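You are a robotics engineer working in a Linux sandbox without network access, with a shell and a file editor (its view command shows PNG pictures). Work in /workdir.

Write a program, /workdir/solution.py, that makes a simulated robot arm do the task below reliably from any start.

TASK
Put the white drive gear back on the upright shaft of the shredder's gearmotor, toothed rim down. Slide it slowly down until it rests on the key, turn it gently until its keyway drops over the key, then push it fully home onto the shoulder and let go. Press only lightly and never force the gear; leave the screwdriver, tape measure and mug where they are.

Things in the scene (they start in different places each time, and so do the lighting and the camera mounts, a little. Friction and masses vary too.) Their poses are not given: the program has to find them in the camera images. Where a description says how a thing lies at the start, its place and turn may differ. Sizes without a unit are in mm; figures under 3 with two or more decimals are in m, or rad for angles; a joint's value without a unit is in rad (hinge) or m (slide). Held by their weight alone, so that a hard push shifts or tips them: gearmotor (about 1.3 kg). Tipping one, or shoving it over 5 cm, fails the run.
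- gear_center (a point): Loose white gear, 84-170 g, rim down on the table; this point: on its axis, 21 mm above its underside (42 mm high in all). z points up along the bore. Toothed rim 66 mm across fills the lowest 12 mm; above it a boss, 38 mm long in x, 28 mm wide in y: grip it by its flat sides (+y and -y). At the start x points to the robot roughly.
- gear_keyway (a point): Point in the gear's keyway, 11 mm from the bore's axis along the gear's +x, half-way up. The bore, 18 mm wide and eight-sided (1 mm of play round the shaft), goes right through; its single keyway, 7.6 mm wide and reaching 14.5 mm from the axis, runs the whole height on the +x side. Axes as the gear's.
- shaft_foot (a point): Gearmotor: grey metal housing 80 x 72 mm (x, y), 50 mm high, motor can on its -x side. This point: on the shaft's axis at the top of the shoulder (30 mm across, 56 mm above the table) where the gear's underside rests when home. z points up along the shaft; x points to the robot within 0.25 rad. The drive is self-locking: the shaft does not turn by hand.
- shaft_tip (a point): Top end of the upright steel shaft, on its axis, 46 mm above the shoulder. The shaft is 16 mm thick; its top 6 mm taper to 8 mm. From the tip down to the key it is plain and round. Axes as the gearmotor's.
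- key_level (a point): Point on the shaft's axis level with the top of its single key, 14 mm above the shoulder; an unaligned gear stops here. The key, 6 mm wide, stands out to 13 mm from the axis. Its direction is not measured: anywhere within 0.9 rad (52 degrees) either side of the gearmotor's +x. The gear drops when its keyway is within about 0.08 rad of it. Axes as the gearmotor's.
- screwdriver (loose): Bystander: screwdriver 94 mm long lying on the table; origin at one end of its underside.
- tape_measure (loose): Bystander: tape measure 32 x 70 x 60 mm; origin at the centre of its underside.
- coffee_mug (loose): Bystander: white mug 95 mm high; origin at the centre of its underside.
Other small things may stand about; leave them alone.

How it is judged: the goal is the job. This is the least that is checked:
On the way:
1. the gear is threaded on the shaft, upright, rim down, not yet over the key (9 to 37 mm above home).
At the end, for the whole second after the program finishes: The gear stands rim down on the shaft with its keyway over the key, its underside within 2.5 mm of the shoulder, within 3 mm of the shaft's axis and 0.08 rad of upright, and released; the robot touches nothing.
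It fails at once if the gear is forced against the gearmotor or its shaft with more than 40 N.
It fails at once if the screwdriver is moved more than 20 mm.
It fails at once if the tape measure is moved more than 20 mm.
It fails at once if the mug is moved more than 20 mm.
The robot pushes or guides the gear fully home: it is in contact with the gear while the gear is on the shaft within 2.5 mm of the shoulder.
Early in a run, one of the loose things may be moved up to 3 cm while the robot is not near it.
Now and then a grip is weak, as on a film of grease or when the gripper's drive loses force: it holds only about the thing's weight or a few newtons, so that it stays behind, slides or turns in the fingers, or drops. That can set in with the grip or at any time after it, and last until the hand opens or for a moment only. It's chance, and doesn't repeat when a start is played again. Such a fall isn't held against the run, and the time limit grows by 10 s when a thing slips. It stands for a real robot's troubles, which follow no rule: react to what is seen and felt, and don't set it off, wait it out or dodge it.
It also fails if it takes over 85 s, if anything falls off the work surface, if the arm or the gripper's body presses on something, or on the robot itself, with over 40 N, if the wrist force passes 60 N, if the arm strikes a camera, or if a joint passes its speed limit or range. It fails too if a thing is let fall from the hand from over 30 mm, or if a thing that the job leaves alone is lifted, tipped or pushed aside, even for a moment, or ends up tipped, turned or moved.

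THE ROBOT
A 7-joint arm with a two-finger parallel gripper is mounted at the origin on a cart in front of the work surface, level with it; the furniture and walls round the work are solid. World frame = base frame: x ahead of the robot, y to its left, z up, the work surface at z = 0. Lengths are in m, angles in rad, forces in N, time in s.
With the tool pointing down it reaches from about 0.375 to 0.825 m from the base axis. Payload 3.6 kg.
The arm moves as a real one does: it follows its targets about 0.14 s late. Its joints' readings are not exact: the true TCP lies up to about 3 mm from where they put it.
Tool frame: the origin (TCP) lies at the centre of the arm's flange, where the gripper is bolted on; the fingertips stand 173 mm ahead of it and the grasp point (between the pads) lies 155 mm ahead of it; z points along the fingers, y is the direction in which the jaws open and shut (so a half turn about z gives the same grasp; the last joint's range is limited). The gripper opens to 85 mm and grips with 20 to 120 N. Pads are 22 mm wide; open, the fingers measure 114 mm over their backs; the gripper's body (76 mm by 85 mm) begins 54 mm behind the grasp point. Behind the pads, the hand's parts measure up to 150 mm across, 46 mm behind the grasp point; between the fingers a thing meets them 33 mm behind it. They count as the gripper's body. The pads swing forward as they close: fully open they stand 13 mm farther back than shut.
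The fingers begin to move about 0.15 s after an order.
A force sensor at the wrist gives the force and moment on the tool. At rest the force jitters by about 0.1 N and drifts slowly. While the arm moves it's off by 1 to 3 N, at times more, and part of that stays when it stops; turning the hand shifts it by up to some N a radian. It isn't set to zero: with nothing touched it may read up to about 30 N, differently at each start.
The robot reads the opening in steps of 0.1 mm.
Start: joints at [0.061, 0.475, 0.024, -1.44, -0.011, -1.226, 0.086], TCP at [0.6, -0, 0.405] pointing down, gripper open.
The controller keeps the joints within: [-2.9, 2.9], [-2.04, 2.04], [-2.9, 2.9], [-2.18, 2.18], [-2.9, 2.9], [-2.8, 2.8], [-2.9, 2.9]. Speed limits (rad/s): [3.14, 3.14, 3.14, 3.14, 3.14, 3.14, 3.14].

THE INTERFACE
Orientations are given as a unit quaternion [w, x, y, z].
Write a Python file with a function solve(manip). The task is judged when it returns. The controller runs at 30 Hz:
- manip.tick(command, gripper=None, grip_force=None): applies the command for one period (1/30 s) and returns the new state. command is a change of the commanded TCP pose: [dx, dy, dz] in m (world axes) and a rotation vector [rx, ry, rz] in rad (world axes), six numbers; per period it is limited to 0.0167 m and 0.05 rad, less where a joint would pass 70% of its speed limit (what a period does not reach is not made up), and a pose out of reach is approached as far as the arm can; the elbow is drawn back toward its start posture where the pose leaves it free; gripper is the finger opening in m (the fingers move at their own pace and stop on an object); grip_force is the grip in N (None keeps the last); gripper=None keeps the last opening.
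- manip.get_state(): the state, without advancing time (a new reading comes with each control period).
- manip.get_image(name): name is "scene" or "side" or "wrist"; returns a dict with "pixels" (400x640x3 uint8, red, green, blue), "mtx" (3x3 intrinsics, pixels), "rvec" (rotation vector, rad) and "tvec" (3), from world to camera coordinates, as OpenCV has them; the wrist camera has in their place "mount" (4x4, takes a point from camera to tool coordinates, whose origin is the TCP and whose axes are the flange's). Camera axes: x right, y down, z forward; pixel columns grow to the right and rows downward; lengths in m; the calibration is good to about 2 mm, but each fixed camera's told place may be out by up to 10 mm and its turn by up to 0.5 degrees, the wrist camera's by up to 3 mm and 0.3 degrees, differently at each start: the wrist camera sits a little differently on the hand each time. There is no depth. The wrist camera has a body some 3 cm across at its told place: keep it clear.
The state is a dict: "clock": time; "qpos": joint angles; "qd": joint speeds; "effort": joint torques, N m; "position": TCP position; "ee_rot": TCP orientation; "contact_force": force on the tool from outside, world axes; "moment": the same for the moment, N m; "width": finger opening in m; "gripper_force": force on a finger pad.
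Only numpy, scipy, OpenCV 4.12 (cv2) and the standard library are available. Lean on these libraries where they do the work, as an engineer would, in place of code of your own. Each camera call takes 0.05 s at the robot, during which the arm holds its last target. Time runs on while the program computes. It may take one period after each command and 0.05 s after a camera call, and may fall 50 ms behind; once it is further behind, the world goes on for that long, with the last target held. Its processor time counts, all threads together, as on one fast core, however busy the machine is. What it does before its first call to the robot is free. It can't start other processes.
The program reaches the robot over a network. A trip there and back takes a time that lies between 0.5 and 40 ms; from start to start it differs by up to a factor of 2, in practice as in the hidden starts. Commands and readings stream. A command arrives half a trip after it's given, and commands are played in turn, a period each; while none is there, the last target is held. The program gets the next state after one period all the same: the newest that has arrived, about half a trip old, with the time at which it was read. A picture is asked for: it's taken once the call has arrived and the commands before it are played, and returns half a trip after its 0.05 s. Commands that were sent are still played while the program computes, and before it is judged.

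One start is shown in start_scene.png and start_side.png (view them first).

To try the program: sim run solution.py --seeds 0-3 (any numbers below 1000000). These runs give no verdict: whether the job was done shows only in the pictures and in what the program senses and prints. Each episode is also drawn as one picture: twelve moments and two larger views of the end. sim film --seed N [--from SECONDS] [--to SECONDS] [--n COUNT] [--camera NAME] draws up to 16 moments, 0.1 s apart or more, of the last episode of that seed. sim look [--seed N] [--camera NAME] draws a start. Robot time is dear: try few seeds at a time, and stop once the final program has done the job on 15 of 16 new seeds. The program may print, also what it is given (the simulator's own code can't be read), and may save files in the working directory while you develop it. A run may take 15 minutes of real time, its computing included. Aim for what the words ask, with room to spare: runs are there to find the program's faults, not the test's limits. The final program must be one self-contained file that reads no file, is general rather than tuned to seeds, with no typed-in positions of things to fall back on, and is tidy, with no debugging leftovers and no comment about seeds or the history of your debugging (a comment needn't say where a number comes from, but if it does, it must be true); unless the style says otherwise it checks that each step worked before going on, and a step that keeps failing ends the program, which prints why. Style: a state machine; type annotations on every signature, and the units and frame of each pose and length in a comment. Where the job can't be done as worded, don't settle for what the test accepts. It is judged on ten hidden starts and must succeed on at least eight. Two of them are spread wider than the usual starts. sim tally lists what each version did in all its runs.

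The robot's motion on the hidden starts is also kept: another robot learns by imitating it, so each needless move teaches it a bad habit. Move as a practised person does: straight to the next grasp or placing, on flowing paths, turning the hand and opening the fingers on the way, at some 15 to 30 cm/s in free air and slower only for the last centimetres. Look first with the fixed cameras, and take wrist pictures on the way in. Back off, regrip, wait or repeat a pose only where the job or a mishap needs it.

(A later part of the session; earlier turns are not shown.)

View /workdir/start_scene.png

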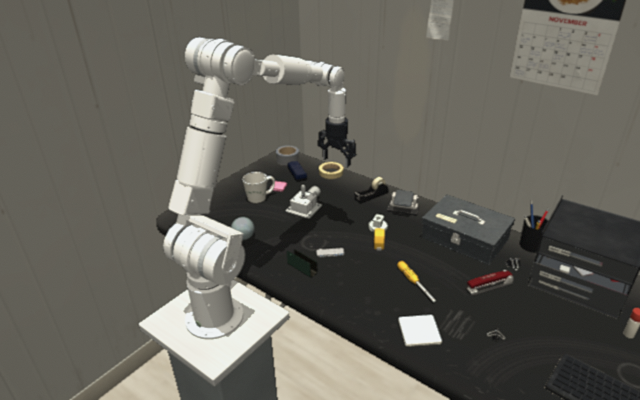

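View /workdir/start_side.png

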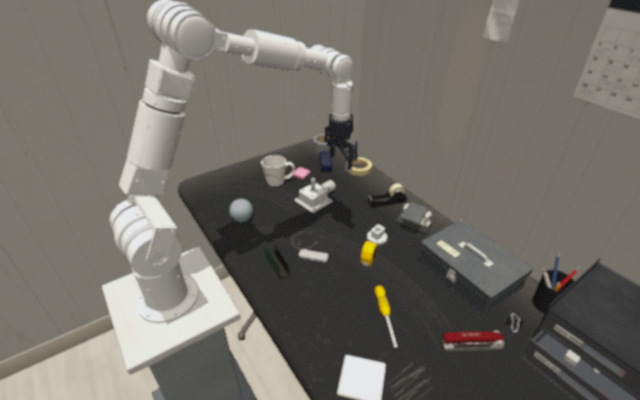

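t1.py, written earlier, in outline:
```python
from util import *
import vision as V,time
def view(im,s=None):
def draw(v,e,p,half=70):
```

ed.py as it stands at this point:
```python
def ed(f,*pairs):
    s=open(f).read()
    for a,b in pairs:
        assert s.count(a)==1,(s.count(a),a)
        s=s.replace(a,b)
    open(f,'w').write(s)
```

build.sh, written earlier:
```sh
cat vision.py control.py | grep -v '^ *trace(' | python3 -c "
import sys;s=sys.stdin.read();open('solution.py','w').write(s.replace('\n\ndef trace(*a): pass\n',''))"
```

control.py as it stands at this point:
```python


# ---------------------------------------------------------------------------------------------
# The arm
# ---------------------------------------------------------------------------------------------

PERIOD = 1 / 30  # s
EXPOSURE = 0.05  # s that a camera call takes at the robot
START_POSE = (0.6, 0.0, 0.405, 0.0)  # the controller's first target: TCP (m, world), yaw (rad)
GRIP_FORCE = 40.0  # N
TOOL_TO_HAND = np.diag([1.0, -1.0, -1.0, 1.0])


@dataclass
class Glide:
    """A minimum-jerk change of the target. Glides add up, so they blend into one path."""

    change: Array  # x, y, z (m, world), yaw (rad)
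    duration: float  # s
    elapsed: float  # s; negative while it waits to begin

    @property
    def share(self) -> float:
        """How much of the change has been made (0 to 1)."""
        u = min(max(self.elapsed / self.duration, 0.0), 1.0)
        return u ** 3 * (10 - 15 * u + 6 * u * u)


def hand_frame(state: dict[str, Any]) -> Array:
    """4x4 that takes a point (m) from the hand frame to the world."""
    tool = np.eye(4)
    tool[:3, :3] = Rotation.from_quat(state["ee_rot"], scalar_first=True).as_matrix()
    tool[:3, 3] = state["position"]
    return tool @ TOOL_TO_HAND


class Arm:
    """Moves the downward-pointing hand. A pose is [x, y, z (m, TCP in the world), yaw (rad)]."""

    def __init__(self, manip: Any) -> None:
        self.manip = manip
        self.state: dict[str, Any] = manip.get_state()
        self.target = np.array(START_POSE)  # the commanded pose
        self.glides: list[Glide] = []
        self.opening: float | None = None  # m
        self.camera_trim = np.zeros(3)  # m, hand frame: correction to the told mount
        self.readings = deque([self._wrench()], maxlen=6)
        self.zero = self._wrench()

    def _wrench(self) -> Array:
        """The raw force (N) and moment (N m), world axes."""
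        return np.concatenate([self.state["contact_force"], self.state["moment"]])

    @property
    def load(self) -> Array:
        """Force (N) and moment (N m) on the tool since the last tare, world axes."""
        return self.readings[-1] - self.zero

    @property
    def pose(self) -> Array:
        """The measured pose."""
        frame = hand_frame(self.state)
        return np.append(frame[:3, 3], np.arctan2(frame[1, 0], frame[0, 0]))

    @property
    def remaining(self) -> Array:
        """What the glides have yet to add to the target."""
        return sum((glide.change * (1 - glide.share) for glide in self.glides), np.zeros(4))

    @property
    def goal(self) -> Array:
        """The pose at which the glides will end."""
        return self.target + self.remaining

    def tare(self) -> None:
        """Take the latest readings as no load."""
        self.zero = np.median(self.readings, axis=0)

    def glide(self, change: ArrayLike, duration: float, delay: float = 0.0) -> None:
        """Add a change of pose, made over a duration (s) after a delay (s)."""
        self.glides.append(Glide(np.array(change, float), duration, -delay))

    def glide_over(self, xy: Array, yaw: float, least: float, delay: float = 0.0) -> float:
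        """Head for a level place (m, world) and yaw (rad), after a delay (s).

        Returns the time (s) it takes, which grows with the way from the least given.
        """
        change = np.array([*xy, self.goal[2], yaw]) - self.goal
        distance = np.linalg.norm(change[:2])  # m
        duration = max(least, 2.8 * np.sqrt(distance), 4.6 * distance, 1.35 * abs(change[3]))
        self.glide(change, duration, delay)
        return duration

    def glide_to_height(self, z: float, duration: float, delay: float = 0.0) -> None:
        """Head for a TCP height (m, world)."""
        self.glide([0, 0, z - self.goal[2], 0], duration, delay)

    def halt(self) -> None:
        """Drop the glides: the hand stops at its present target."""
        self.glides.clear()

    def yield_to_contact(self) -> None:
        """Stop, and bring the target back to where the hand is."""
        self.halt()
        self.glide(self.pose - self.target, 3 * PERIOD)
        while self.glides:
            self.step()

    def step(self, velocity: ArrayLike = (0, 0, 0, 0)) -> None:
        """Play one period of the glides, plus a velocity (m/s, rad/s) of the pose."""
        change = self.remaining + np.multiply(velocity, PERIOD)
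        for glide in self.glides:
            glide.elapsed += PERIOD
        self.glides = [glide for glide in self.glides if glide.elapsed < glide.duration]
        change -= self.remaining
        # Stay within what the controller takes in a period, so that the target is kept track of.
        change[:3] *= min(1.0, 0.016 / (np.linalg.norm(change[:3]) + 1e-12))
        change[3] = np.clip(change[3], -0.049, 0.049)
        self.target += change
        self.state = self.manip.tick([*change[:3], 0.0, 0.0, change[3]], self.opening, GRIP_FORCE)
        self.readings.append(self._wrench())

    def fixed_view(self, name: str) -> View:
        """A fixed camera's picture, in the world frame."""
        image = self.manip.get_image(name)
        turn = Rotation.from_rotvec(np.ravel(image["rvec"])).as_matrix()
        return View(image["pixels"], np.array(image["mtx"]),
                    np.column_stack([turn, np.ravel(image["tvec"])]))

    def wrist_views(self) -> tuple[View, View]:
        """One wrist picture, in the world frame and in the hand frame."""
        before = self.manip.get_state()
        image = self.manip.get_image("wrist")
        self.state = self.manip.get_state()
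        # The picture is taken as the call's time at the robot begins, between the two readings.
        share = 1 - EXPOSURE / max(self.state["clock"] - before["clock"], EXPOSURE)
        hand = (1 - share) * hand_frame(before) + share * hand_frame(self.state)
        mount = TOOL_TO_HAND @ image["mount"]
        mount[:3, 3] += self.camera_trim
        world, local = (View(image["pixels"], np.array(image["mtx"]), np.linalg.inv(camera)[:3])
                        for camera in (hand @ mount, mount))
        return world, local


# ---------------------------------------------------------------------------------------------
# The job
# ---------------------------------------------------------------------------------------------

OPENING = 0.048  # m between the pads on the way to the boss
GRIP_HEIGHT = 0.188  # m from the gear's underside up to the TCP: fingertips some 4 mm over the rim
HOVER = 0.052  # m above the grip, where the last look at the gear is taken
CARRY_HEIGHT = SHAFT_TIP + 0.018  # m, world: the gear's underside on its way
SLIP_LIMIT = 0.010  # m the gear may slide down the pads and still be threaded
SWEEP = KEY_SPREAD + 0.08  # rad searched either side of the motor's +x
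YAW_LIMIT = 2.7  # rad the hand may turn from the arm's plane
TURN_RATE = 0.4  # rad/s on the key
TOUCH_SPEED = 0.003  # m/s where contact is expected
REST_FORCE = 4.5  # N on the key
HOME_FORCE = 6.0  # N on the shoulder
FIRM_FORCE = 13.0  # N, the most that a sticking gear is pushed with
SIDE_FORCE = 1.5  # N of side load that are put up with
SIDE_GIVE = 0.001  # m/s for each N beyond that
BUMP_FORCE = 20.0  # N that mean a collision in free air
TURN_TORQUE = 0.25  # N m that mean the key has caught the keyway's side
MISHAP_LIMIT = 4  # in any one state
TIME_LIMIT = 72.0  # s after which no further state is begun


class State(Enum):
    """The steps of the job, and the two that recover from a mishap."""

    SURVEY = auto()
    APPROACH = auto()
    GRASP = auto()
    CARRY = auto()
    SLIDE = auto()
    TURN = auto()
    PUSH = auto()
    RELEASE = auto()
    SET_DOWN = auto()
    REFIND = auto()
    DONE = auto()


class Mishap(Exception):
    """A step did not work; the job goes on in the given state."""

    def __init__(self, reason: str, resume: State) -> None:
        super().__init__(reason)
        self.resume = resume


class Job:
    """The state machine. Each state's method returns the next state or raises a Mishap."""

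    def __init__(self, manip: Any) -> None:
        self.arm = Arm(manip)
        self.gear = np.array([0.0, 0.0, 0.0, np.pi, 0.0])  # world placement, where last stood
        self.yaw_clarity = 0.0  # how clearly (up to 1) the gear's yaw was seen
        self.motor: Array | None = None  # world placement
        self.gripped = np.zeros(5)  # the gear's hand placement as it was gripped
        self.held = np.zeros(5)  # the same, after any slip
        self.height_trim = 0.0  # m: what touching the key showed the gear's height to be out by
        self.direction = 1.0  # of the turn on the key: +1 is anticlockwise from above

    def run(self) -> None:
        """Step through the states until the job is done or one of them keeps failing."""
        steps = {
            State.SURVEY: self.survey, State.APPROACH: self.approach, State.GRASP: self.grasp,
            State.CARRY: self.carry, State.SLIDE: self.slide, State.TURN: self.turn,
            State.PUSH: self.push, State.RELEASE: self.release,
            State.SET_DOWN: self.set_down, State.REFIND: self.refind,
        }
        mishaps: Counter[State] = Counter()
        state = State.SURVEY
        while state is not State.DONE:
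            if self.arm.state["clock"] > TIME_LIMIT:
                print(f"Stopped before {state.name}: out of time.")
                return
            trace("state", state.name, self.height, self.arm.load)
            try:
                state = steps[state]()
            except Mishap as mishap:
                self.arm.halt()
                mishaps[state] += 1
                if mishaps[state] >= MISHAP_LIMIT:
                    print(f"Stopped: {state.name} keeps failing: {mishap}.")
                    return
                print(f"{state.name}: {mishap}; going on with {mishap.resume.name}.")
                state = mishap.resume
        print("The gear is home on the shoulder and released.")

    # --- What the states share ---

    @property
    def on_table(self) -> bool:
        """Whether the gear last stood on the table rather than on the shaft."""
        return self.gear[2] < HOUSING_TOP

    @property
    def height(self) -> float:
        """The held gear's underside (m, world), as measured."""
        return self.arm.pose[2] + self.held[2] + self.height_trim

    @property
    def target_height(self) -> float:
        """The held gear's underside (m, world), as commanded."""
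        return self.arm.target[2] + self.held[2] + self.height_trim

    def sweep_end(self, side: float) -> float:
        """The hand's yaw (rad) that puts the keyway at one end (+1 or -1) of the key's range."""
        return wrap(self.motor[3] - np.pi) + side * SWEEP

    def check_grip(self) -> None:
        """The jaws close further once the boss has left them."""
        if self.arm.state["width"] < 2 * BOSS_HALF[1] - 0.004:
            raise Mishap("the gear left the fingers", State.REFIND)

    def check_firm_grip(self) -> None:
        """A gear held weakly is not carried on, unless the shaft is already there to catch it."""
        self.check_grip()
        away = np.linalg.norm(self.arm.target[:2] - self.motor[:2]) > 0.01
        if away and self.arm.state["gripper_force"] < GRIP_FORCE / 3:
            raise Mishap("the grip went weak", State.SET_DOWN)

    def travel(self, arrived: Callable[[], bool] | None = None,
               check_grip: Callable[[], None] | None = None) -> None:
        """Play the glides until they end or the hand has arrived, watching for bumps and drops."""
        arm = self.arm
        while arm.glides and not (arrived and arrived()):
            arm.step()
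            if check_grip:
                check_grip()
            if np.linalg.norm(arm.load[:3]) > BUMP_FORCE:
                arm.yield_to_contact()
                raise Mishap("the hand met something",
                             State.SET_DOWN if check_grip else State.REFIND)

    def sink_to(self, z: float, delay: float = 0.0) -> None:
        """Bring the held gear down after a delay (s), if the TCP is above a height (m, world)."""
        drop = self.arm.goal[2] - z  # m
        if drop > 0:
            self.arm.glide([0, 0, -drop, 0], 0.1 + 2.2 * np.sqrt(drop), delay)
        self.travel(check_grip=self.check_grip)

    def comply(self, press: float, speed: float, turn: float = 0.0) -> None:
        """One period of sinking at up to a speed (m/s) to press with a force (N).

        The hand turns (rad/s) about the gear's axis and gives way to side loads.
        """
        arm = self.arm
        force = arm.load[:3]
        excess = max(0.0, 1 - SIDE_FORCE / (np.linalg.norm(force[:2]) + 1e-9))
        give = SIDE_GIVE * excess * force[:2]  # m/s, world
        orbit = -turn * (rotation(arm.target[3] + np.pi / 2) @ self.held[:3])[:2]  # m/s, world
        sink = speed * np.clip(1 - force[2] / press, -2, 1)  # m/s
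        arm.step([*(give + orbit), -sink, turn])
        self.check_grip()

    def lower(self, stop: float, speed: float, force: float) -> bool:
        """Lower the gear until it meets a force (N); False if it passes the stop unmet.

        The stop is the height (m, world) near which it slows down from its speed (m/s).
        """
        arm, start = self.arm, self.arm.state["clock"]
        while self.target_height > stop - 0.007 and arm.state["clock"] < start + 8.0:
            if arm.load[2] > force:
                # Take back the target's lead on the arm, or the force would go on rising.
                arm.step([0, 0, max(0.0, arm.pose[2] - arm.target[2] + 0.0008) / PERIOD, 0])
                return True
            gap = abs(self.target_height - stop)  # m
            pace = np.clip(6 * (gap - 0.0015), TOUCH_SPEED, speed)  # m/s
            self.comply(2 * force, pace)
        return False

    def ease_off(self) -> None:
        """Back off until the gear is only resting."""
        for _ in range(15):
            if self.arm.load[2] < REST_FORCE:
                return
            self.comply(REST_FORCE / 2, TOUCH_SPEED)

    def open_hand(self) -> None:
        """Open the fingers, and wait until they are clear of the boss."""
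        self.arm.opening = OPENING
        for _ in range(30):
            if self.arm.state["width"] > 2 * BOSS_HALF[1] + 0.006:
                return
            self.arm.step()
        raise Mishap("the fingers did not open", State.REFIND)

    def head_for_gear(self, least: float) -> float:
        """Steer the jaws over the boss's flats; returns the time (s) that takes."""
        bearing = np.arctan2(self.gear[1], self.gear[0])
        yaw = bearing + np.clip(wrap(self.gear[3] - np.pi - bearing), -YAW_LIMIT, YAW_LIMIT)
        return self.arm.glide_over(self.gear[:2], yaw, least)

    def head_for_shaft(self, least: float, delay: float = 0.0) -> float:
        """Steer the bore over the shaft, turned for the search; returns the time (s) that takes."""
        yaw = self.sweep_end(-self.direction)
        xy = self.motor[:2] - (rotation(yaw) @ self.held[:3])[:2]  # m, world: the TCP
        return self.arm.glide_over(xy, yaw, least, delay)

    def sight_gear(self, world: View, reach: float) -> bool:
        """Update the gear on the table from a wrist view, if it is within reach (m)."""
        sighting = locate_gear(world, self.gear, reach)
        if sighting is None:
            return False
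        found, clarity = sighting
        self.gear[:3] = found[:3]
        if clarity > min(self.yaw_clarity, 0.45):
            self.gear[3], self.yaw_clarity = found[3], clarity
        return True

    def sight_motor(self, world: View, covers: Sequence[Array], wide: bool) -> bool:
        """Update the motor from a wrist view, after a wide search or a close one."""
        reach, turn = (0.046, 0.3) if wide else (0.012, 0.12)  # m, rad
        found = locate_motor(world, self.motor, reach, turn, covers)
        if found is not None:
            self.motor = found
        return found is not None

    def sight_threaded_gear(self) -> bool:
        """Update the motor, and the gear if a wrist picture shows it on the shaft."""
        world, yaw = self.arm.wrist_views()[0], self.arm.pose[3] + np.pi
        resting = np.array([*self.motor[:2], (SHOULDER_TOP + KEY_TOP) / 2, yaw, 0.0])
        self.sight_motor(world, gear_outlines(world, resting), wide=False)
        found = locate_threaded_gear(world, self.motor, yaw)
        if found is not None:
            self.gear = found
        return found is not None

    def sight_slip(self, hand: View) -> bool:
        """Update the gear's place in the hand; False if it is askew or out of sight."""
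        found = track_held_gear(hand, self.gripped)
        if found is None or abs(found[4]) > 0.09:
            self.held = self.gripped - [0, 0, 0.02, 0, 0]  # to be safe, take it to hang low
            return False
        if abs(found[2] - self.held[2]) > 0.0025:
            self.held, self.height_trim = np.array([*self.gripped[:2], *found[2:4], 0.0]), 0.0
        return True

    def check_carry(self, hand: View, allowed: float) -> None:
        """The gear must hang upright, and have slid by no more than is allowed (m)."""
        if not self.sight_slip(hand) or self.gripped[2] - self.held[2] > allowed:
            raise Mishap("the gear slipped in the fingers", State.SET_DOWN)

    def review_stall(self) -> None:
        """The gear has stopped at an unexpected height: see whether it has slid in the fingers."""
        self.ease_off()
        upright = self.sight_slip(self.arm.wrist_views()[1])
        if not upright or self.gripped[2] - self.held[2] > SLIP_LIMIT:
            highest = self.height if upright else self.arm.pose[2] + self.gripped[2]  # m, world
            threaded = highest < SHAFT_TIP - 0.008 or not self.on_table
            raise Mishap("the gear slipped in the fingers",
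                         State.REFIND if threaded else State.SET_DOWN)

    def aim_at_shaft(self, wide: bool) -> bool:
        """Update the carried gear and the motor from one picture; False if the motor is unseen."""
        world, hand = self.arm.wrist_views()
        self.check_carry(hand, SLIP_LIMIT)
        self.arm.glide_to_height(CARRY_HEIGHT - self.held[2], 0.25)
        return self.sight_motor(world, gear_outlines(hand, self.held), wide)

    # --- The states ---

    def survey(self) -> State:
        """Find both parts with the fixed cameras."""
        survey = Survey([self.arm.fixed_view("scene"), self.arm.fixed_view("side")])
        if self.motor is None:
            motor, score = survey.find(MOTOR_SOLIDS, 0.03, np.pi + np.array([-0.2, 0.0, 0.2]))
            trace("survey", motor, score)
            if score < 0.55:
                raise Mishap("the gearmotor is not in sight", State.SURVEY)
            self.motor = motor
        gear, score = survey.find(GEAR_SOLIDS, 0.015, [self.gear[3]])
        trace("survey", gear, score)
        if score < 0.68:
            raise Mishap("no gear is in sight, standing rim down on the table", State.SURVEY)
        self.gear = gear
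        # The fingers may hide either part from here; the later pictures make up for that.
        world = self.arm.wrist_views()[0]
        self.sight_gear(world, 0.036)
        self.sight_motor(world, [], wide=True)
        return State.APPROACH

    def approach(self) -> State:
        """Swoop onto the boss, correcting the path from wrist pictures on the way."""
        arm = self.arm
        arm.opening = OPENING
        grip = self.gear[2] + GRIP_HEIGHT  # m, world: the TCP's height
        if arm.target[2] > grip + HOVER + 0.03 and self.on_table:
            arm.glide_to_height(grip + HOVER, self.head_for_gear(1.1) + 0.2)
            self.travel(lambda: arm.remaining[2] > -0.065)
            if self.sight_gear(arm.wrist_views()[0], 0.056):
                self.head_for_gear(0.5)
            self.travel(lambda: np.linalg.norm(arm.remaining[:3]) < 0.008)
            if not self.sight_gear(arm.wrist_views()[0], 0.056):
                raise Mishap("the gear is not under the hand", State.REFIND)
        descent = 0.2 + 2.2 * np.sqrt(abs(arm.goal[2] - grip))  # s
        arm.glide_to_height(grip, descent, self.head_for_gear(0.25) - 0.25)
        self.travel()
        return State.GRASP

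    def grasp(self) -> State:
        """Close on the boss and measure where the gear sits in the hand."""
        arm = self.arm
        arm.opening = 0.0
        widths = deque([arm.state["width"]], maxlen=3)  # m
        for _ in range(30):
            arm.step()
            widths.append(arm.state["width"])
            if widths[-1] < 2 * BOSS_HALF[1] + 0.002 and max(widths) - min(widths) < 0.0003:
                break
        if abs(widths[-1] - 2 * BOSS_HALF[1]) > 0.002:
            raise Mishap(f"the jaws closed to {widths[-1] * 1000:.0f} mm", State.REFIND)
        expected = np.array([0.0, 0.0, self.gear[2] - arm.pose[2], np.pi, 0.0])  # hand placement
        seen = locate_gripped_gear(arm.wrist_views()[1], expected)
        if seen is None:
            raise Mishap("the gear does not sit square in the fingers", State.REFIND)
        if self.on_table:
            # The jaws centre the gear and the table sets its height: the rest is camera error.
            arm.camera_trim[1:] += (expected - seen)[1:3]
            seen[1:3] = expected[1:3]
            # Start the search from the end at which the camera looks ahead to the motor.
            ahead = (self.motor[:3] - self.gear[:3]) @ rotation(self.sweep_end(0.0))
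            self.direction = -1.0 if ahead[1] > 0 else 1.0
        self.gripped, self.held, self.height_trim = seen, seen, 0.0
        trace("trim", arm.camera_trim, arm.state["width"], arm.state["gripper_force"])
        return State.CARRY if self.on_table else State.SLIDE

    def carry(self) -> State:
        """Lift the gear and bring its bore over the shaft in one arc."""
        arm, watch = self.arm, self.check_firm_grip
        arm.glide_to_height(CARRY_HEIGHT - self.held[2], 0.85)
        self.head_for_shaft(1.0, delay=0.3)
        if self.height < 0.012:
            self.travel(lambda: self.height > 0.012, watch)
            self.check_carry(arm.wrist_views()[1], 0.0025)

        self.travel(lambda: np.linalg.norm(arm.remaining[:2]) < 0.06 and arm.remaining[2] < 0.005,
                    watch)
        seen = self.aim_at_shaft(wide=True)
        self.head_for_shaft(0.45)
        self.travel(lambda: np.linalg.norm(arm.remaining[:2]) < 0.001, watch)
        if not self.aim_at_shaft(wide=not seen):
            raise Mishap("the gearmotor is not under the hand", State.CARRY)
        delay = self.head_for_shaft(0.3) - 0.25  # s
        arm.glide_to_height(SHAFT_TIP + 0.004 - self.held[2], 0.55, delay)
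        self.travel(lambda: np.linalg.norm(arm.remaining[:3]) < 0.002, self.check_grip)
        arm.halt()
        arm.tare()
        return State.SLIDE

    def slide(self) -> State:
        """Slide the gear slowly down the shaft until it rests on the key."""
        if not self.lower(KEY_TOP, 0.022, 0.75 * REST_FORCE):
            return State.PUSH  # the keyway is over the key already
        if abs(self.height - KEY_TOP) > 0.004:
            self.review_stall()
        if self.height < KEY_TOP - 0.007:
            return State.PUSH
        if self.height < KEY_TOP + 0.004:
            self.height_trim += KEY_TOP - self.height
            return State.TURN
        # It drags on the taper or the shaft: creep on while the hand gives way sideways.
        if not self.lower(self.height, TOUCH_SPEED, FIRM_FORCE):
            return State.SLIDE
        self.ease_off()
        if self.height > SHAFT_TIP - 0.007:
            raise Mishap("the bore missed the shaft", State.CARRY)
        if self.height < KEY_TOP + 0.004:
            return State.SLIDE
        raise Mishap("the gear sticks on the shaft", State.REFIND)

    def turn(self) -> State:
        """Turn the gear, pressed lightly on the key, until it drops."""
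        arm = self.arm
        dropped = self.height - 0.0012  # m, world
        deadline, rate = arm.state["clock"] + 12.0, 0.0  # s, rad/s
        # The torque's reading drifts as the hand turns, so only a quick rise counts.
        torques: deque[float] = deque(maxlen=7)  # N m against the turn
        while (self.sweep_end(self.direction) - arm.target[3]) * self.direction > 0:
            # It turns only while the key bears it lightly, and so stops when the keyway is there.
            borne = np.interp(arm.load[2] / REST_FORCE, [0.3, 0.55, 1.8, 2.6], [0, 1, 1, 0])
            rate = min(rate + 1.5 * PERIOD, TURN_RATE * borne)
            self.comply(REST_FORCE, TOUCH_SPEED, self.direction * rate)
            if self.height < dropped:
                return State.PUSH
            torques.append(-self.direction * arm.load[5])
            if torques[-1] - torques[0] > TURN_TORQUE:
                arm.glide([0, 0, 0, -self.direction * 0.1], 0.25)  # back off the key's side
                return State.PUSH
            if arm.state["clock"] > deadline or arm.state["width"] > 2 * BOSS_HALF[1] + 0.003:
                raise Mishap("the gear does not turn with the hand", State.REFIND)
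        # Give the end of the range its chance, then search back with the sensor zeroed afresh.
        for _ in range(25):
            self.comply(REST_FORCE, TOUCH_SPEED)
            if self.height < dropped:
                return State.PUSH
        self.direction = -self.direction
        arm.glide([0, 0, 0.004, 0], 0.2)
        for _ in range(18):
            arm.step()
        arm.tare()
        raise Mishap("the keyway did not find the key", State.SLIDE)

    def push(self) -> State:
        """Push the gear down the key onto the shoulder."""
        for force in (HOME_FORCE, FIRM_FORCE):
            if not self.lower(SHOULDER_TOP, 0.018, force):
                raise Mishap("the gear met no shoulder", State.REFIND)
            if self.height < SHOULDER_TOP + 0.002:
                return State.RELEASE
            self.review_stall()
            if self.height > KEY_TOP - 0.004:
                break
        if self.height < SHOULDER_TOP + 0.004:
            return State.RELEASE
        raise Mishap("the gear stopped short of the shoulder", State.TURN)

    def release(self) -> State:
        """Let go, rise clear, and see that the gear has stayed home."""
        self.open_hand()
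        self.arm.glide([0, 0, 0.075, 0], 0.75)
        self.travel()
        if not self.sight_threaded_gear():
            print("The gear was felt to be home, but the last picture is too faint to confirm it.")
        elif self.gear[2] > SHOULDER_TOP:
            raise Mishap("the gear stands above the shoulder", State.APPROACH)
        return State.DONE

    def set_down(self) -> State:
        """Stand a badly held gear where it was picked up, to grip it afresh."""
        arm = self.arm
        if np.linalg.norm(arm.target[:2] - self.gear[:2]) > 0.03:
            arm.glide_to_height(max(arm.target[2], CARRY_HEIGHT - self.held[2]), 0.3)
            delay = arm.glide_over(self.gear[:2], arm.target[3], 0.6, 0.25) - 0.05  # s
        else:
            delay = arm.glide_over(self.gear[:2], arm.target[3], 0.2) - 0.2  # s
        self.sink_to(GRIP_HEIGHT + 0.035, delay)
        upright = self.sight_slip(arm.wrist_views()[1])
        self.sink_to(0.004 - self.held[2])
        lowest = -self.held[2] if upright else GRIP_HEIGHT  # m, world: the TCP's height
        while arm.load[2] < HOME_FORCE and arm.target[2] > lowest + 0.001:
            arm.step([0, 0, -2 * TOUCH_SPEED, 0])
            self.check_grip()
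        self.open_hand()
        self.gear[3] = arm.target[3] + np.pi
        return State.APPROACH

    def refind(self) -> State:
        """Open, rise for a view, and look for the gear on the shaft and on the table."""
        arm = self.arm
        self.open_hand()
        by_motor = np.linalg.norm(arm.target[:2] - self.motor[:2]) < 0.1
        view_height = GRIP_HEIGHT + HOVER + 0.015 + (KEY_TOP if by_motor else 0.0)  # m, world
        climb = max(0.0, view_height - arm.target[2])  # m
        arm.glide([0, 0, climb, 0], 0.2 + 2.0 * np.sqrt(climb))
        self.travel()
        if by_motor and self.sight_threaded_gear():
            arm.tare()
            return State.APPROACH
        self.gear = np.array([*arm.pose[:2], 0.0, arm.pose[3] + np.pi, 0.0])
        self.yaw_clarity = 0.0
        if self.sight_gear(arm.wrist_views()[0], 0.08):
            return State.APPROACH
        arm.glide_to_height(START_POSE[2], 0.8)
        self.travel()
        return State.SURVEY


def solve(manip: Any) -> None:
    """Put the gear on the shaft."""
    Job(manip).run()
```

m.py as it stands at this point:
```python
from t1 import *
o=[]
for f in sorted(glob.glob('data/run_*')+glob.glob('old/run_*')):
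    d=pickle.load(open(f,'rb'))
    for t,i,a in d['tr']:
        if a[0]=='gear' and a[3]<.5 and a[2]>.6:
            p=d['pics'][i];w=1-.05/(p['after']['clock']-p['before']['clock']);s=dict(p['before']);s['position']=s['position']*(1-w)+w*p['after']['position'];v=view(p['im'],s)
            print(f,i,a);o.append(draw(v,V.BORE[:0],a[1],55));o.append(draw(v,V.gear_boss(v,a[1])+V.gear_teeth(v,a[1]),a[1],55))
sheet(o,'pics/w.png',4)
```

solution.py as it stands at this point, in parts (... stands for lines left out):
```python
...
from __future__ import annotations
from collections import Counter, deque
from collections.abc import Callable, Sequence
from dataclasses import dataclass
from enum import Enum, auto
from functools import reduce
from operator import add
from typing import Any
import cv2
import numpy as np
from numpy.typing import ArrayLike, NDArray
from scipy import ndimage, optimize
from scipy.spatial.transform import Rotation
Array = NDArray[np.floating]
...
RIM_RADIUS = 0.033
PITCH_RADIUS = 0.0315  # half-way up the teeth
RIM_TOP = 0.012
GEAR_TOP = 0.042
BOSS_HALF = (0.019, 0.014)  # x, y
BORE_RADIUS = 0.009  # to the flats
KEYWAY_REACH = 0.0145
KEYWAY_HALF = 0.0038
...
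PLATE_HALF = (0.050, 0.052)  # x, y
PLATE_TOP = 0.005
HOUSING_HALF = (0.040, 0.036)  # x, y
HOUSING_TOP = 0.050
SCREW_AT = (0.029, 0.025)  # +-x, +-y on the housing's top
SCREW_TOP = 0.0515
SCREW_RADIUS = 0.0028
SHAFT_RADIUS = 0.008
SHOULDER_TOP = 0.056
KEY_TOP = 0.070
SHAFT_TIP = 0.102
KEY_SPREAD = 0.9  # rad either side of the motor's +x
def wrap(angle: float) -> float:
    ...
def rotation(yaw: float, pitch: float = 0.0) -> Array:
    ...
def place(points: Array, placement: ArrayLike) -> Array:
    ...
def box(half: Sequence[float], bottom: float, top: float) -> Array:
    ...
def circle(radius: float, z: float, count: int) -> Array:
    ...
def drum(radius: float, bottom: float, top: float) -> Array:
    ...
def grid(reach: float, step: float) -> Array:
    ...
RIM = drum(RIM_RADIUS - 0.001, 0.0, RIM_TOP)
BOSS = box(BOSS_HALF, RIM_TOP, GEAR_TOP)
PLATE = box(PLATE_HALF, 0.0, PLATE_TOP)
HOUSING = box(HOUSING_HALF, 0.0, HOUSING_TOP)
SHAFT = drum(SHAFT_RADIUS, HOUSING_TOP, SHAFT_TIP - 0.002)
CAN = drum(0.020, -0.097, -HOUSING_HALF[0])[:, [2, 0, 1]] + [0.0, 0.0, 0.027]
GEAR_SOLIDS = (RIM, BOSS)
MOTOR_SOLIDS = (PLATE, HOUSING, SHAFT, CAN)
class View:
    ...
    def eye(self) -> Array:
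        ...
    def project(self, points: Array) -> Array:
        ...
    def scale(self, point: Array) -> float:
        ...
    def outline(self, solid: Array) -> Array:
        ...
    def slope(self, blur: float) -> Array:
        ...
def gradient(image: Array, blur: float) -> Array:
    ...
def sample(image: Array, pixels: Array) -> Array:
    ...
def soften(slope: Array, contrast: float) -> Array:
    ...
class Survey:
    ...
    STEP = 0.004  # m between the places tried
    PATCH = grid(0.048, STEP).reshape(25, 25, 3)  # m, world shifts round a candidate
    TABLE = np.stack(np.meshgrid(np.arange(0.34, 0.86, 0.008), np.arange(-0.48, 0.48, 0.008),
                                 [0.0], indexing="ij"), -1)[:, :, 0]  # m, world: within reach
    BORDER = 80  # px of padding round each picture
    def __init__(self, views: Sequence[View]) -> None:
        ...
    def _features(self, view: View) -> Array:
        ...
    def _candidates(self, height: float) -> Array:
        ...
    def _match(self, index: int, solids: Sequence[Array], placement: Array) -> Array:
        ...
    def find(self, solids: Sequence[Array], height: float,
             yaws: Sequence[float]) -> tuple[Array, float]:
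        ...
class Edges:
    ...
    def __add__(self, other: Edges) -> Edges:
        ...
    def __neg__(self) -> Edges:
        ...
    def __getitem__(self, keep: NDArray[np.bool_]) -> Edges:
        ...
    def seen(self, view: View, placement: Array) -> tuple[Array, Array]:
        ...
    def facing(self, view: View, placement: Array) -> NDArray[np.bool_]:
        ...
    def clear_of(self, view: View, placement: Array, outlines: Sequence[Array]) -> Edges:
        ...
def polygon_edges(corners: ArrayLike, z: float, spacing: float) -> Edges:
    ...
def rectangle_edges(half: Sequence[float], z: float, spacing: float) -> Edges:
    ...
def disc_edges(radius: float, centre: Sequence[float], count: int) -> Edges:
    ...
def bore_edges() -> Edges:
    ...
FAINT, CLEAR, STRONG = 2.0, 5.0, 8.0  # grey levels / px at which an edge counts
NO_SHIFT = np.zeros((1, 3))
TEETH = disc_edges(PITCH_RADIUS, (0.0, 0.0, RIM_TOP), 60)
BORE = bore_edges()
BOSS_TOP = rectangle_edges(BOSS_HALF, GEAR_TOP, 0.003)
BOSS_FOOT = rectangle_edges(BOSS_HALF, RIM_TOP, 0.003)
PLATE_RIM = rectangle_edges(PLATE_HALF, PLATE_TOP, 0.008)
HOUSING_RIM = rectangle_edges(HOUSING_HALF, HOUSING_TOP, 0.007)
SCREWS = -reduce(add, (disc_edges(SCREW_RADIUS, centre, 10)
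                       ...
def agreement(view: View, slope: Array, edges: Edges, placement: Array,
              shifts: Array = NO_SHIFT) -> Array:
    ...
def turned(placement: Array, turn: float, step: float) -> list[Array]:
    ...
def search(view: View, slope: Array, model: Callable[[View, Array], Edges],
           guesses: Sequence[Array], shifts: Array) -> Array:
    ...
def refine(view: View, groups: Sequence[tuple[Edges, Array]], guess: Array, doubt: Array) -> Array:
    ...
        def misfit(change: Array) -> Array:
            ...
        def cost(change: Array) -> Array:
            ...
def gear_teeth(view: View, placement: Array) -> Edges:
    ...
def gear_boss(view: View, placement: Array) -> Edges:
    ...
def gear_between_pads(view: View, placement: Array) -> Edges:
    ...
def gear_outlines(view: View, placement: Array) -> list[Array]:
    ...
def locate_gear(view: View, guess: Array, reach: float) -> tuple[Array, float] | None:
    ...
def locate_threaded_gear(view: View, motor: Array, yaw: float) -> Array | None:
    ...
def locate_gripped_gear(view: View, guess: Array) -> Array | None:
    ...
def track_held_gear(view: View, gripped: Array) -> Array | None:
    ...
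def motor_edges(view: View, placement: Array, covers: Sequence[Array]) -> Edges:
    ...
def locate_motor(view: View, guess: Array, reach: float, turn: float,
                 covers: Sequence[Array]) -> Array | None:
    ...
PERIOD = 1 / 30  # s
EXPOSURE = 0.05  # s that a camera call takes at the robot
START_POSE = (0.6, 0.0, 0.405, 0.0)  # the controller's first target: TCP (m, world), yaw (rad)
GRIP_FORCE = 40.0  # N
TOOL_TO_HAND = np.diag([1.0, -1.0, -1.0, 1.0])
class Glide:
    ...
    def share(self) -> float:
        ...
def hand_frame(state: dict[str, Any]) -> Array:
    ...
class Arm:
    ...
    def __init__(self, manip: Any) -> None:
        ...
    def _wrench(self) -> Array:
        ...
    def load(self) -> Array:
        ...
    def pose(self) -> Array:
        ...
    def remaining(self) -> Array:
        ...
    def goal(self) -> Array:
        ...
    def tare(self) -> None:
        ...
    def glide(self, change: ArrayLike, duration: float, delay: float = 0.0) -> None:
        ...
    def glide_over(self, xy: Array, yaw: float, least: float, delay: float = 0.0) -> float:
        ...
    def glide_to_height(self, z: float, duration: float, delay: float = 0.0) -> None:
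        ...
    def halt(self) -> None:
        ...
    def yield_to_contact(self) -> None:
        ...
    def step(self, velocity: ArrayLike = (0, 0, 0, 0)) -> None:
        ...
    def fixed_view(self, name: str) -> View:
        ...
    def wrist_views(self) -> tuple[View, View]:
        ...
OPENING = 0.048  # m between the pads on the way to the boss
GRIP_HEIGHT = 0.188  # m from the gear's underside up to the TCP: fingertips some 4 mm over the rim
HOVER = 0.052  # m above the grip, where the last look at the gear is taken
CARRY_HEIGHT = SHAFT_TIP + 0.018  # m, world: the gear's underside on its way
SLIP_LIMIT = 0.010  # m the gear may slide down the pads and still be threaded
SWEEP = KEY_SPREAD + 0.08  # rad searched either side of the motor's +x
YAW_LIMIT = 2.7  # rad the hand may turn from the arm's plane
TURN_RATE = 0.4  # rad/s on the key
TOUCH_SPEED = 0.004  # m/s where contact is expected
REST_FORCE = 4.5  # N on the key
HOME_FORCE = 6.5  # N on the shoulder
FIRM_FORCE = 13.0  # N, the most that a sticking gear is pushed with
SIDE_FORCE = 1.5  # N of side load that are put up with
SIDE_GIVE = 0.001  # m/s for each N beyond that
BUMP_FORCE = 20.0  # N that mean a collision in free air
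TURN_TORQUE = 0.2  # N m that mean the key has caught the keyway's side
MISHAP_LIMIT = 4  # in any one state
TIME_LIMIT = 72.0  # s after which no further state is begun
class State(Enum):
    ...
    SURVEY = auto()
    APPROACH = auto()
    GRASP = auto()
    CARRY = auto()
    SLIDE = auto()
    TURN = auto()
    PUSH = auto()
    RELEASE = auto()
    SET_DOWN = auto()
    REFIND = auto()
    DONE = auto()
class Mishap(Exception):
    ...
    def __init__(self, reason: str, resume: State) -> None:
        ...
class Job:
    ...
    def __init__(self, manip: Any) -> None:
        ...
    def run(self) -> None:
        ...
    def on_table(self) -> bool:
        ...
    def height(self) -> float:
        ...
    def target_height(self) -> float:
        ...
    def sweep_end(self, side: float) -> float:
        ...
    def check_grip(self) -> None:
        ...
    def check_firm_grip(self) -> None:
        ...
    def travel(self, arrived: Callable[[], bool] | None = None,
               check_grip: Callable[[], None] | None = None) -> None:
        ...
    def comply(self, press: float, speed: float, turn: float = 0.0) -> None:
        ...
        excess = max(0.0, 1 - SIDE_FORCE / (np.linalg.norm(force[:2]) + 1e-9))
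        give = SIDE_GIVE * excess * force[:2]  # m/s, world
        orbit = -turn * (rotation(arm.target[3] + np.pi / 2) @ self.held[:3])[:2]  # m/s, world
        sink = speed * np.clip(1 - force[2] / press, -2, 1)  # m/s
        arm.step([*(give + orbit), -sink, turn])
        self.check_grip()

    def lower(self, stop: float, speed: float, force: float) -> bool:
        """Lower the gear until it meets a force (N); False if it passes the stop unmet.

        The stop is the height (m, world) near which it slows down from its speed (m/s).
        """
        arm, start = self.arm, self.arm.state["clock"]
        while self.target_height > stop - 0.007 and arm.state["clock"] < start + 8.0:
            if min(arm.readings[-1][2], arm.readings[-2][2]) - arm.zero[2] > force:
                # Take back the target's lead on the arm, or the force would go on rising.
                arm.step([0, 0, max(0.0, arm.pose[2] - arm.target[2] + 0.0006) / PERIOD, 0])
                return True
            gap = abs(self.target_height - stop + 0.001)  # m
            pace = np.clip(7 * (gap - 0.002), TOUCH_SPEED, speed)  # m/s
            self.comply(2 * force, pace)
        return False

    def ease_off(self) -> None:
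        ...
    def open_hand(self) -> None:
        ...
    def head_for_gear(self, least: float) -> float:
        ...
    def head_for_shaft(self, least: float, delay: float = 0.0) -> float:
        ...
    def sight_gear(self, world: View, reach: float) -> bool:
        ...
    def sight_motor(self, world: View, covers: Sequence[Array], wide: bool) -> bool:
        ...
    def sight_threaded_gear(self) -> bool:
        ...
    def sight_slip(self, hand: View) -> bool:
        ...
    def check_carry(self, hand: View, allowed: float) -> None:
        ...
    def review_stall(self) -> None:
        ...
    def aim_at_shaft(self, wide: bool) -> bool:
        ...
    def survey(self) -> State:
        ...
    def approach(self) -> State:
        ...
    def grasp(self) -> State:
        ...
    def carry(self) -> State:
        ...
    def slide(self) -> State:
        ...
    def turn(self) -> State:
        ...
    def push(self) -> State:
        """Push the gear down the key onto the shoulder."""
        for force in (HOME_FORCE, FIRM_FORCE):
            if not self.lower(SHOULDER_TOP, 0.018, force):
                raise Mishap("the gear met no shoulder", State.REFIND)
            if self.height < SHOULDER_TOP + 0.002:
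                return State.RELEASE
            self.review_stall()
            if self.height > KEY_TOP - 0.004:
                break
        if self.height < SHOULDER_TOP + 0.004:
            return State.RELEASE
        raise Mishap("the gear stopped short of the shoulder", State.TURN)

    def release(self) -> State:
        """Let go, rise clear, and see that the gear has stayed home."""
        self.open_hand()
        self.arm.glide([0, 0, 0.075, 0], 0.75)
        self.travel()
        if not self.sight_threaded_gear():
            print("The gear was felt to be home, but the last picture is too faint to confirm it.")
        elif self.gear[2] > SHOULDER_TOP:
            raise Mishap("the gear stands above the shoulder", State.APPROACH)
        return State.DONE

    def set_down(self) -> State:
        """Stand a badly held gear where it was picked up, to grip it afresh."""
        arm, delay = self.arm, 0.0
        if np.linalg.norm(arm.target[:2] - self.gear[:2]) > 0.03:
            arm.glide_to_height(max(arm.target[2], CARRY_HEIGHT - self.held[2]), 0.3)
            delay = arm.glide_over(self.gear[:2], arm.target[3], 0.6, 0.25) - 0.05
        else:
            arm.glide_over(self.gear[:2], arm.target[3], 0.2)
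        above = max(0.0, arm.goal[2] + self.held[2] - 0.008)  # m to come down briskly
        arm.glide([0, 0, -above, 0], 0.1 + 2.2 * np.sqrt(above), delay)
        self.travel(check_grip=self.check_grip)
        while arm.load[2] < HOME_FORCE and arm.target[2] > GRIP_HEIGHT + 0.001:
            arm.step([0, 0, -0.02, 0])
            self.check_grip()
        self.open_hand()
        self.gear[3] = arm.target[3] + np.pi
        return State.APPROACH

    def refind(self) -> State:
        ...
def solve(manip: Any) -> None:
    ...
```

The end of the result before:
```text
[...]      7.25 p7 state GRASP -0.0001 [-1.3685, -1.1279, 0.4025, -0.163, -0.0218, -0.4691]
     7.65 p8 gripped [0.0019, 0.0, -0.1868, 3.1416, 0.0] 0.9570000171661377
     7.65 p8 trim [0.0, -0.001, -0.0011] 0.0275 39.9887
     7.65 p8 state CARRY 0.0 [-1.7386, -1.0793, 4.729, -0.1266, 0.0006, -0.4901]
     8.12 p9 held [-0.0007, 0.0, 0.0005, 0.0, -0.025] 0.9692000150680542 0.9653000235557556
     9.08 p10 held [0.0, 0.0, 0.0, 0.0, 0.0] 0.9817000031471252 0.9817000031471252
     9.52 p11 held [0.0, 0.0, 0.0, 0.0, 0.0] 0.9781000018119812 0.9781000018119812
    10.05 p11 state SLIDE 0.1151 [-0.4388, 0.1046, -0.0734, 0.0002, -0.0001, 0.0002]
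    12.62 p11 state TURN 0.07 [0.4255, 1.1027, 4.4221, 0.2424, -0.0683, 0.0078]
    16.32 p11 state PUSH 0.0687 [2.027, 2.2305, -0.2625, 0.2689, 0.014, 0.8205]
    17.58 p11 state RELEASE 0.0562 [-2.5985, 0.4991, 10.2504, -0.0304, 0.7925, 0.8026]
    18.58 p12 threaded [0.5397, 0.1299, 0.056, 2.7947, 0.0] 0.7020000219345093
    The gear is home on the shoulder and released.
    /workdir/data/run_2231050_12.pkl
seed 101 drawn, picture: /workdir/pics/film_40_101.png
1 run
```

```bash
cd /workdir; cat > m.py <<'E'
from t1 import *
for f,a,b in(('data/run_2230741_5.pkl',14.2,15.25),):
    d=pickle.load(open(f,'rb'));F0=d['log'][0][1]['contact_force']
    for c,s in d['log']:
        if a<s['clock']<b:print(f"{s['clock']:.2f} {c[2]*1e3-188:.2f} {s['position'][2]*1e3-188:.2f}",np.round(s['contact_force']-F0,1),round(s['gripper_force'],1),s['width'])
E
python3 m.py
```

```text
14.23 57.83 59.46 [-0.3 -0.8 -1. ] 40.0 0.027405
14.27 57.68 59.00 [-0.5 -0.9 -0.8] 40.0 0.027405
14.30 57.57 58.61 [-0.5 -1.2 -0.9] 40.0 0.027405
14.33 57.47 58.28 [-0.3 -1.3 -1.1] 40.0 0.027405
14.37 57.37 58.01 [ 0.  -0.9 -1. ] 40.0 0.027405
14.40 57.27 57.78 [ 0.1 -1.2 -0.8] 40.0 0.027405
14.43 57.17 57.59 [ 0.1 -1.2 -0.9] 40.0 0.027405
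14.47 57.08 57.41 [ 0.1 -1.5 -0.7] 40.0 0.027405
14.50 56.98 57.22 [ 0.1 -1.4 -0.7] 40.0 0.027405
14.53 56.88 57.05 [ 0.1 -1.6 -1.1] 40.0 0.027405
14.57 56.78 56.88 [-0.  -1.6 -1. ] 40.0 0.027405
14.60 56.68 56.71 [-0.2 -1.6 -1.1] 40.0 0.027405
14.63 56.58 56.56 [ 0.  -1.4 -0.7] 40.0 0.027405
14.67 56.49 56.40 [-0.3 -1.4 -0.8] 40.0 0.027405
14.70 56.39 56.24 [-0.2 -1.4 -0.9] 40.0 0.027405
14.73 56.29 56.09 [-0.5 -1.4 -0.7] 40.0 0.027405
14.77 56.19 55.93 [ 0.  -1.5 -0.7] 40.0 0.027405
14.80 56.10 55.89 [-1.1 -1.   2.6] 40.4 0.027405
14.83 56.03 55.85 [-2.8 -0.9  8.2] 41.1 0.027405
14.87 56.65 55.81 [-4.4 -0.6 11.9] 41.5 0.027405
14.90 56.65 55.79 [-5.4 -0.6 15.3] 42.0 0.027405
14.93 56.65 55.76 [-6.6 -0.6 18.6] 42.4 0.027405
14.97 56.65 55.74 [-7.6 -1.1 21.4] 42.8 0.027405
15.00 56.65 55.74 [-7.4 -1.4 21.3] 43.0 0.027405
15.03 56.65 55.74 [-7.4 -1.3 21.2] 42.9 0.027405
15.07 56.65 55.09 [ 0.1 -0.1 -1.1] 0.0 0.030915
15.10 56.65 54.89 [ 0.3  0.3 -0.5] 0.0 0.03564
15.13 56.71 54.90 [ 0.4 -0.   0.3] 0.0 0.040635
15.17 57.10 54.59 [ 0.5  0.1 -0.9] 0.0 0.045630000000000004
15.20 58.09 54.61 [ 0.2 -0.   0.2] 0.0 0.04779
15.23 59.82 54.51 [ 0.4  0.  -0.5] 0.0 0.047925
```

```bash
cd /workdir; python3 - <<'E'
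from ed import ed
ed('control.py',
("def lower(self, stop: float, speed: float, force: float) -> bool:","def lower(self, stop: float, speed: float, force: float, touch: float = TOUCH_SPEED) -> bool:"),
("near which it slows down from its speed (m/s).","near which it slows from its speed to touch (m/s)."),
("(gap - 0.0015), TOUCH_SPEED, speed)","(gap - 0.0015), touch, speed)"),
("self.lower(SHOULDER_TOP, 0.018, force)","self.lower(SHOULDER_TOP, 0.014, force, SEAT_SPEED)"),
("REST_FORCE = 4.5","SEAT_SPEED = 0.002  # m/s onto the shoulder, which does not give at all\nREST_FORCE = 4.5"),
('''        self.open_hand()
        self.arm.glide([0, 0, 0.075''','''        self.arm.glide([0, 0, 0.001, 0], PERIOD)  # take the pressure off while the fingers start
        self.open_hand()
        self.arm.glide([0, 0, 0.075'''))
E
sh build.sh; awk 'length>100{print FILENAME": "FNR}' solution.py; sim run solution.py --seeds 200-207 | grep -v drawn
```

```text
seed 200: ran (17.08 s, 0.12 s of it while the program computed)
  peaks (forces smoothed over 0.04 s; joint_speed as a share of its limit): {'wrist_N': 9.27, 'joint_speed': 0.24}
  printed:
    CARRY: the grip went weak; going on with SET_DOWN.
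    The gear is home on the shoulder and released.
seed 201: ran (15.02 s, 0.17 s of it while the program computed)
  peaks (forces smoothed over 0.04 s; joint_speed as a share of its limit): {'wrist_N': 9.82, 'joint_speed': 0.2}
  printed:
    The gear is home on the shoulder and released.
seed 202: ran (16.59 s, 0.07 s of it while the program computed)
  peaks (forces smoothed over 0.04 s; joint_speed as a share of its limit): {'wrist_N': 9.06, 'joint_speed': 0.21}
  printed:
    The gear is home on the shoulder and released.
seed 203: ran (16.17 s, 0.11 s of it while the program computed)
  peaks (forces smoothed over 0.04 s; joint_speed as a share of its limit): {'wrist_N': 5.85, 'joint_speed': 0.16}
  printed:
    The gear is home on the shoulder and released.
seed 204: ran (17.97 s, 0.11 s of it while the program computed)
  peaks (forces smoothed over 0.04 s; joint_speed as a share of its limit): {'wrist_N': 7.24, 'joint_speed': 0.27}
  printed:
    The gear is home on the shoulder and released.
seed 205: ran (17.47 s, 0.12 s of it while the program computed)
  peaks (forces smoothed over 0.04 s; joint_speed as a share of its limit): {'wrist_N': 10.34, 'joint_speed': 0.29}
  printed:
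    The gear is home on the shoulder and released.
seed 206: ran (13.06 s, 0.1 s of it while the program computed)
  peaks (forces smoothed over 0.04 s; joint_speed as a share of its limit): {'wrist_N': 6.35, 'joint_speed': 0.32}
  printed:
    The gear is home on the shoulder and released.
seed 207: ran (15.07 s, 0.08 s of it while the program computed)
  peaks (forces smoothed over 0.04 s; joint_speed as a share of its limit): {'wrist_N': 7.95, 'joint_speed': 0.34}
  printed:
    The gear is home on the shoulder and released.
8 run
```

```bash
cd /workdir; sim run solution.py --seeds 208-215 | grep -v drawn; python3 - <<'E'
import cv2,glob,numpy as np
o=[]
for s in range(200,216):
    im=cv2.imread(sorted(glob.glob(f'pics/film_*_{s}.png'))[-1])[675:]
    t=np.hstack([im[110:330,170:410],cv2.resize(im[110:290,780:1020],(293,220))]).copy();cv2.putText(t,str(s),(3,15),0,.5,(0,255,0));o.append(t)
cv2.imwrite('pics/w.png',np.vstack([np.hstack(o[i:i+4]) for i in range(0,16,4)]))
E
```

View /workdir/pics/w.png

```text
seed 208: ran (12.59 s, 0.13 s of it while the program computed)
  peaks (forces smoothed over 0.04 s; joint_speed as a share of its limit): {'wrist_N': 6.01, 'joint_speed': 0.27}
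  printed:
    The gear is home on the shoulder and released.
seed 209: ran (16.43 s, 0.08 s of it while the program computed)
  peaks (forces smoothed over 0.04 s; joint_speed as a share of its limit): {'wrist_N': 11.42, 'joint_speed': 0.29}
  printed:
    The gear is home on the shoulder and released.
seed 210: ran (17.29 s, 0.12 s of it while the program computed)
  peaks (forces smoothed over 0.04 s; joint_speed as a share of its limit): {'wrist_N': 6.42, 'joint_speed': 0.21}
  printed:
    The gear is home on the shoulder and released.
seed 211: ran (16.32 s, 0.2 s of it while the program computed)
  peaks (forces smoothed over 0.04 s; joint_speed as a share of its limit): {'wrist_N': 8.31, 'joint_speed': 0.15}
  printed:
    The gear is home on the shoulder and released.
seed 212: ran (17.47 s, 0.11 s of it while the program computed)
  peaks (forces smoothed over 0.04 s; joint_speed as a share of its limit): {'wrist_N': 8.64, 'joint_speed': 0.17}
  printed:
    The gear is home on the shoulder and released.
seed 213: ran (15.27 s, 0.1 s of it while the program computed)
  peaks (forces smoothed over 0.04 s; joint_speed as a share of its limit): {'wrist_N': 15.19, 'joint_speed': 0.21}
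  printed:
    The gear is home on the shoulder and released.
seed 214: ran (14.37 s, 0.07 s of it while the program computed)
  peaks (forces smoothed over 0.04 s; joint_speed as a share of its limit): {'wrist_N': 11.69, 'joint_speed': 0.22}
  printed:
    The gear is home on the shoulder and released.
seed 215: ran (14.66 s, 0.12 s of it while the program computed)
  peaks (forces smoothed over 0.04 s; joint_speed as a share of its limit): {'wrist_N': 13.45, 'joint_speed': 0.5}
  printed:
    The gear is home on the shoulder and released.
8 run
```

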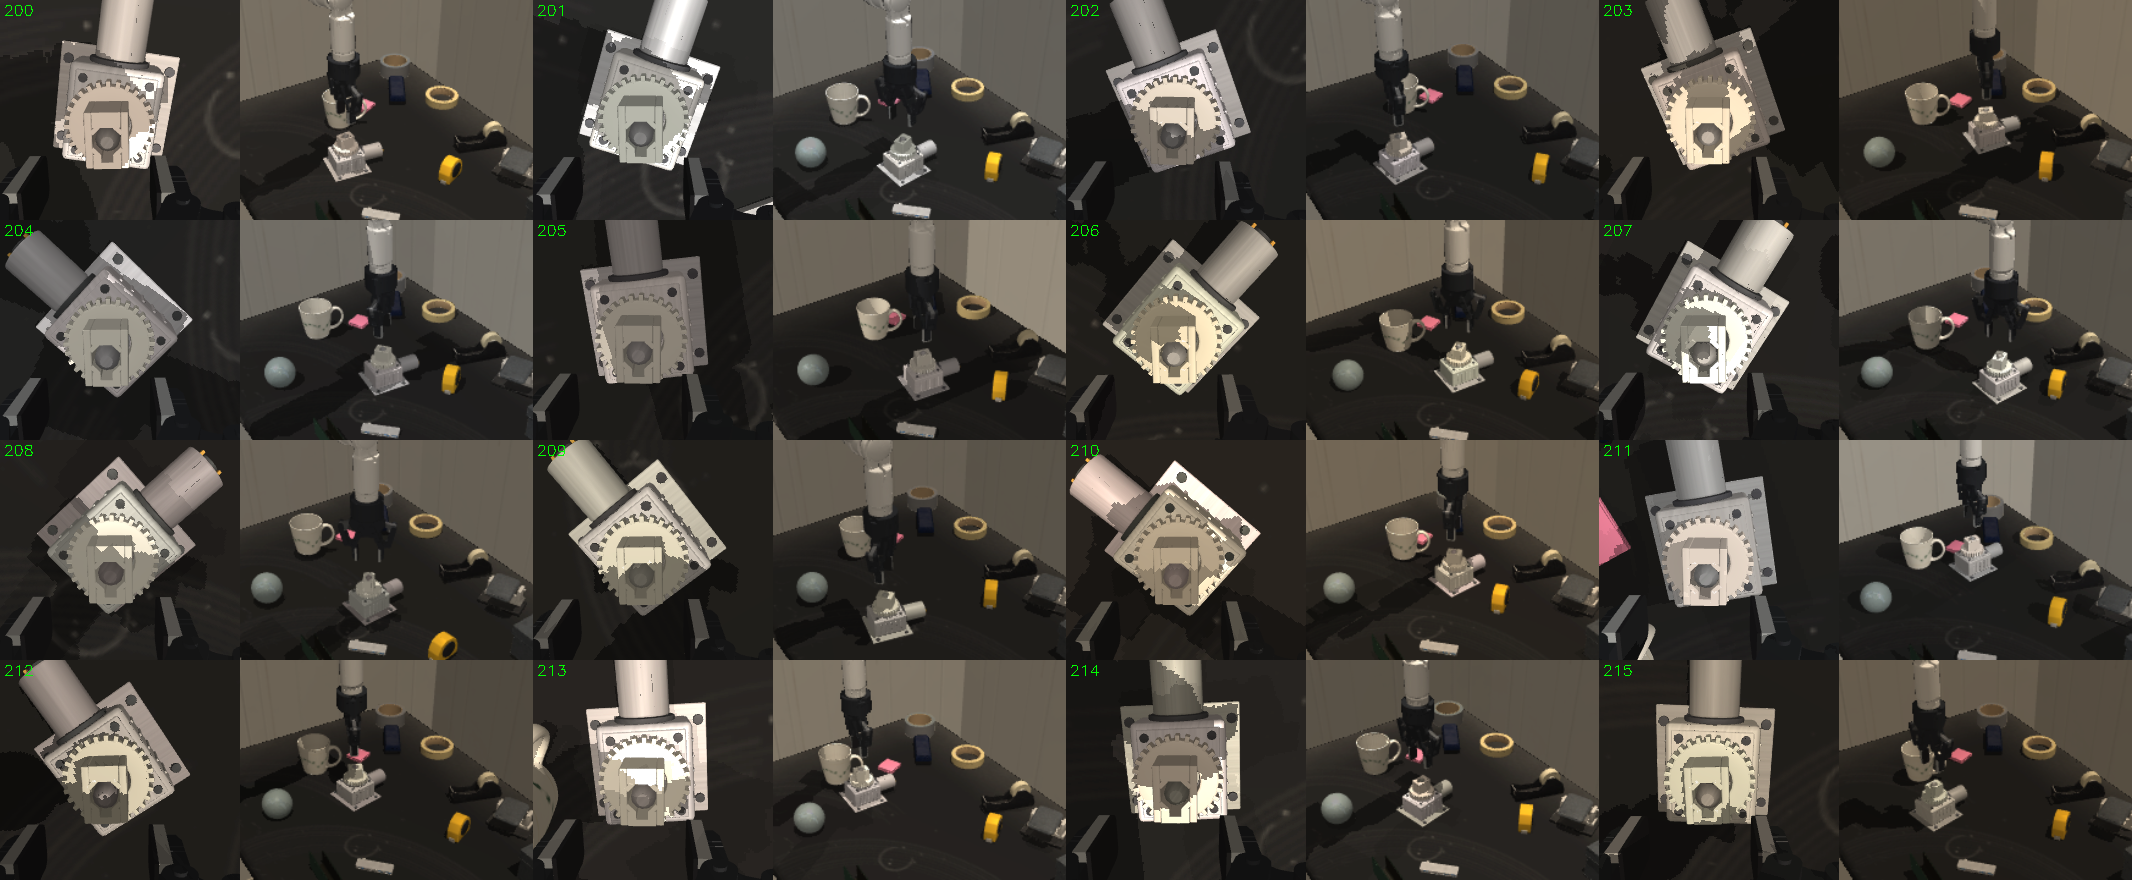

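```bash
cd /workdir; python3 - <<'E'
import ast,re
s=open('solution.py').read();t=ast.parse(s)
for f in ast.walk(t):
    if isinstance(f,ast.FunctionDef):
        if f.returns is None or any(a.annotation is None and a.arg!='self' for a in f.args.args):print('unannotated',f.name)
        if len(re.findall(r'\b'+f.name+r'\b',s))<2 and not f.name.startswith('__'):print('unused',f.name)
for n in re.findall(r'^([A-Z_]+) =',s,re.M):
    if len(re.findall(r'\b'+n+r'\b',s))<2:print('unused',n)
print(re.findall(r'seed|trace|pickle|open\(',s))
E
sim tally solution.py
```

```text
unused solve
[]
versions 1-5: 21 runs
version 6, dev_slide.py: 1 runs, on seeds 9; peak wrist force 14 N, highest fall 7 mm, largest shift of a thing to be left alone 0 mm
version 7, dev_weak.py: 1 runs, on seeds 10; peak wrist force 7 N, highest fall 0 mm, largest shift of a thing to be left alone 0 mm
version 8, dev_miss.py: 1 runs, on seeds 11; peak wrist force 15 N, highest fall 0 mm, largest shift of a thing to be left alone 0 mm
version 9, dev_slide.py: 1 runs, on seeds 12; peak wrist force 21 N, highest fall 14 mm, largest shift of a thing to be left alone 0 mm
version 10, dev_over.py: 1 runs, on seeds 13; peak wrist force 10 N, highest fall 21 mm, largest shift of a thing to be left alone 0 mm
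version 11, dev_off.py: 1 runs, on seeds 14; peak wrist force 16 N, highest fall 0 mm, largest shift of a thing to be left alone 0 mm
version 12, solution.py: 8 runs, on seeds 100-107; peak wrist force 29 N, highest fall 0 mm, largest shift of a thing to be left alone 0 mm
version 13, dev.py: 2 runs, on seeds 101,104; peak wrist force 25 N, highest fall 0 mm, largest shift of a thing to be left alone 0 mm
version 14, dev_lift.py: 1 runs, on seeds 105; peak wrist force 26 N, highest fall 12 mm, largest shift of a thing to be left alone 0 mm
version 15, dev_wlift.py: 1 runs, on seeds 105; peak wrist force 22 N, highest fall 0 mm, largest shift of a thing to be left alone 0 mm
version 16, dev_weak.py: 1 runs, on seeds 101; peak wrist force 18 N, highest fall 0 mm, largest shift of a thing to be left alone 0 mm
version 17, solution.py as it stands: 16 runs, on seeds 200-215; peak wrist force 15 N, highest fall 0 mm, largest shift of a thing to be left alone 0 mm
```

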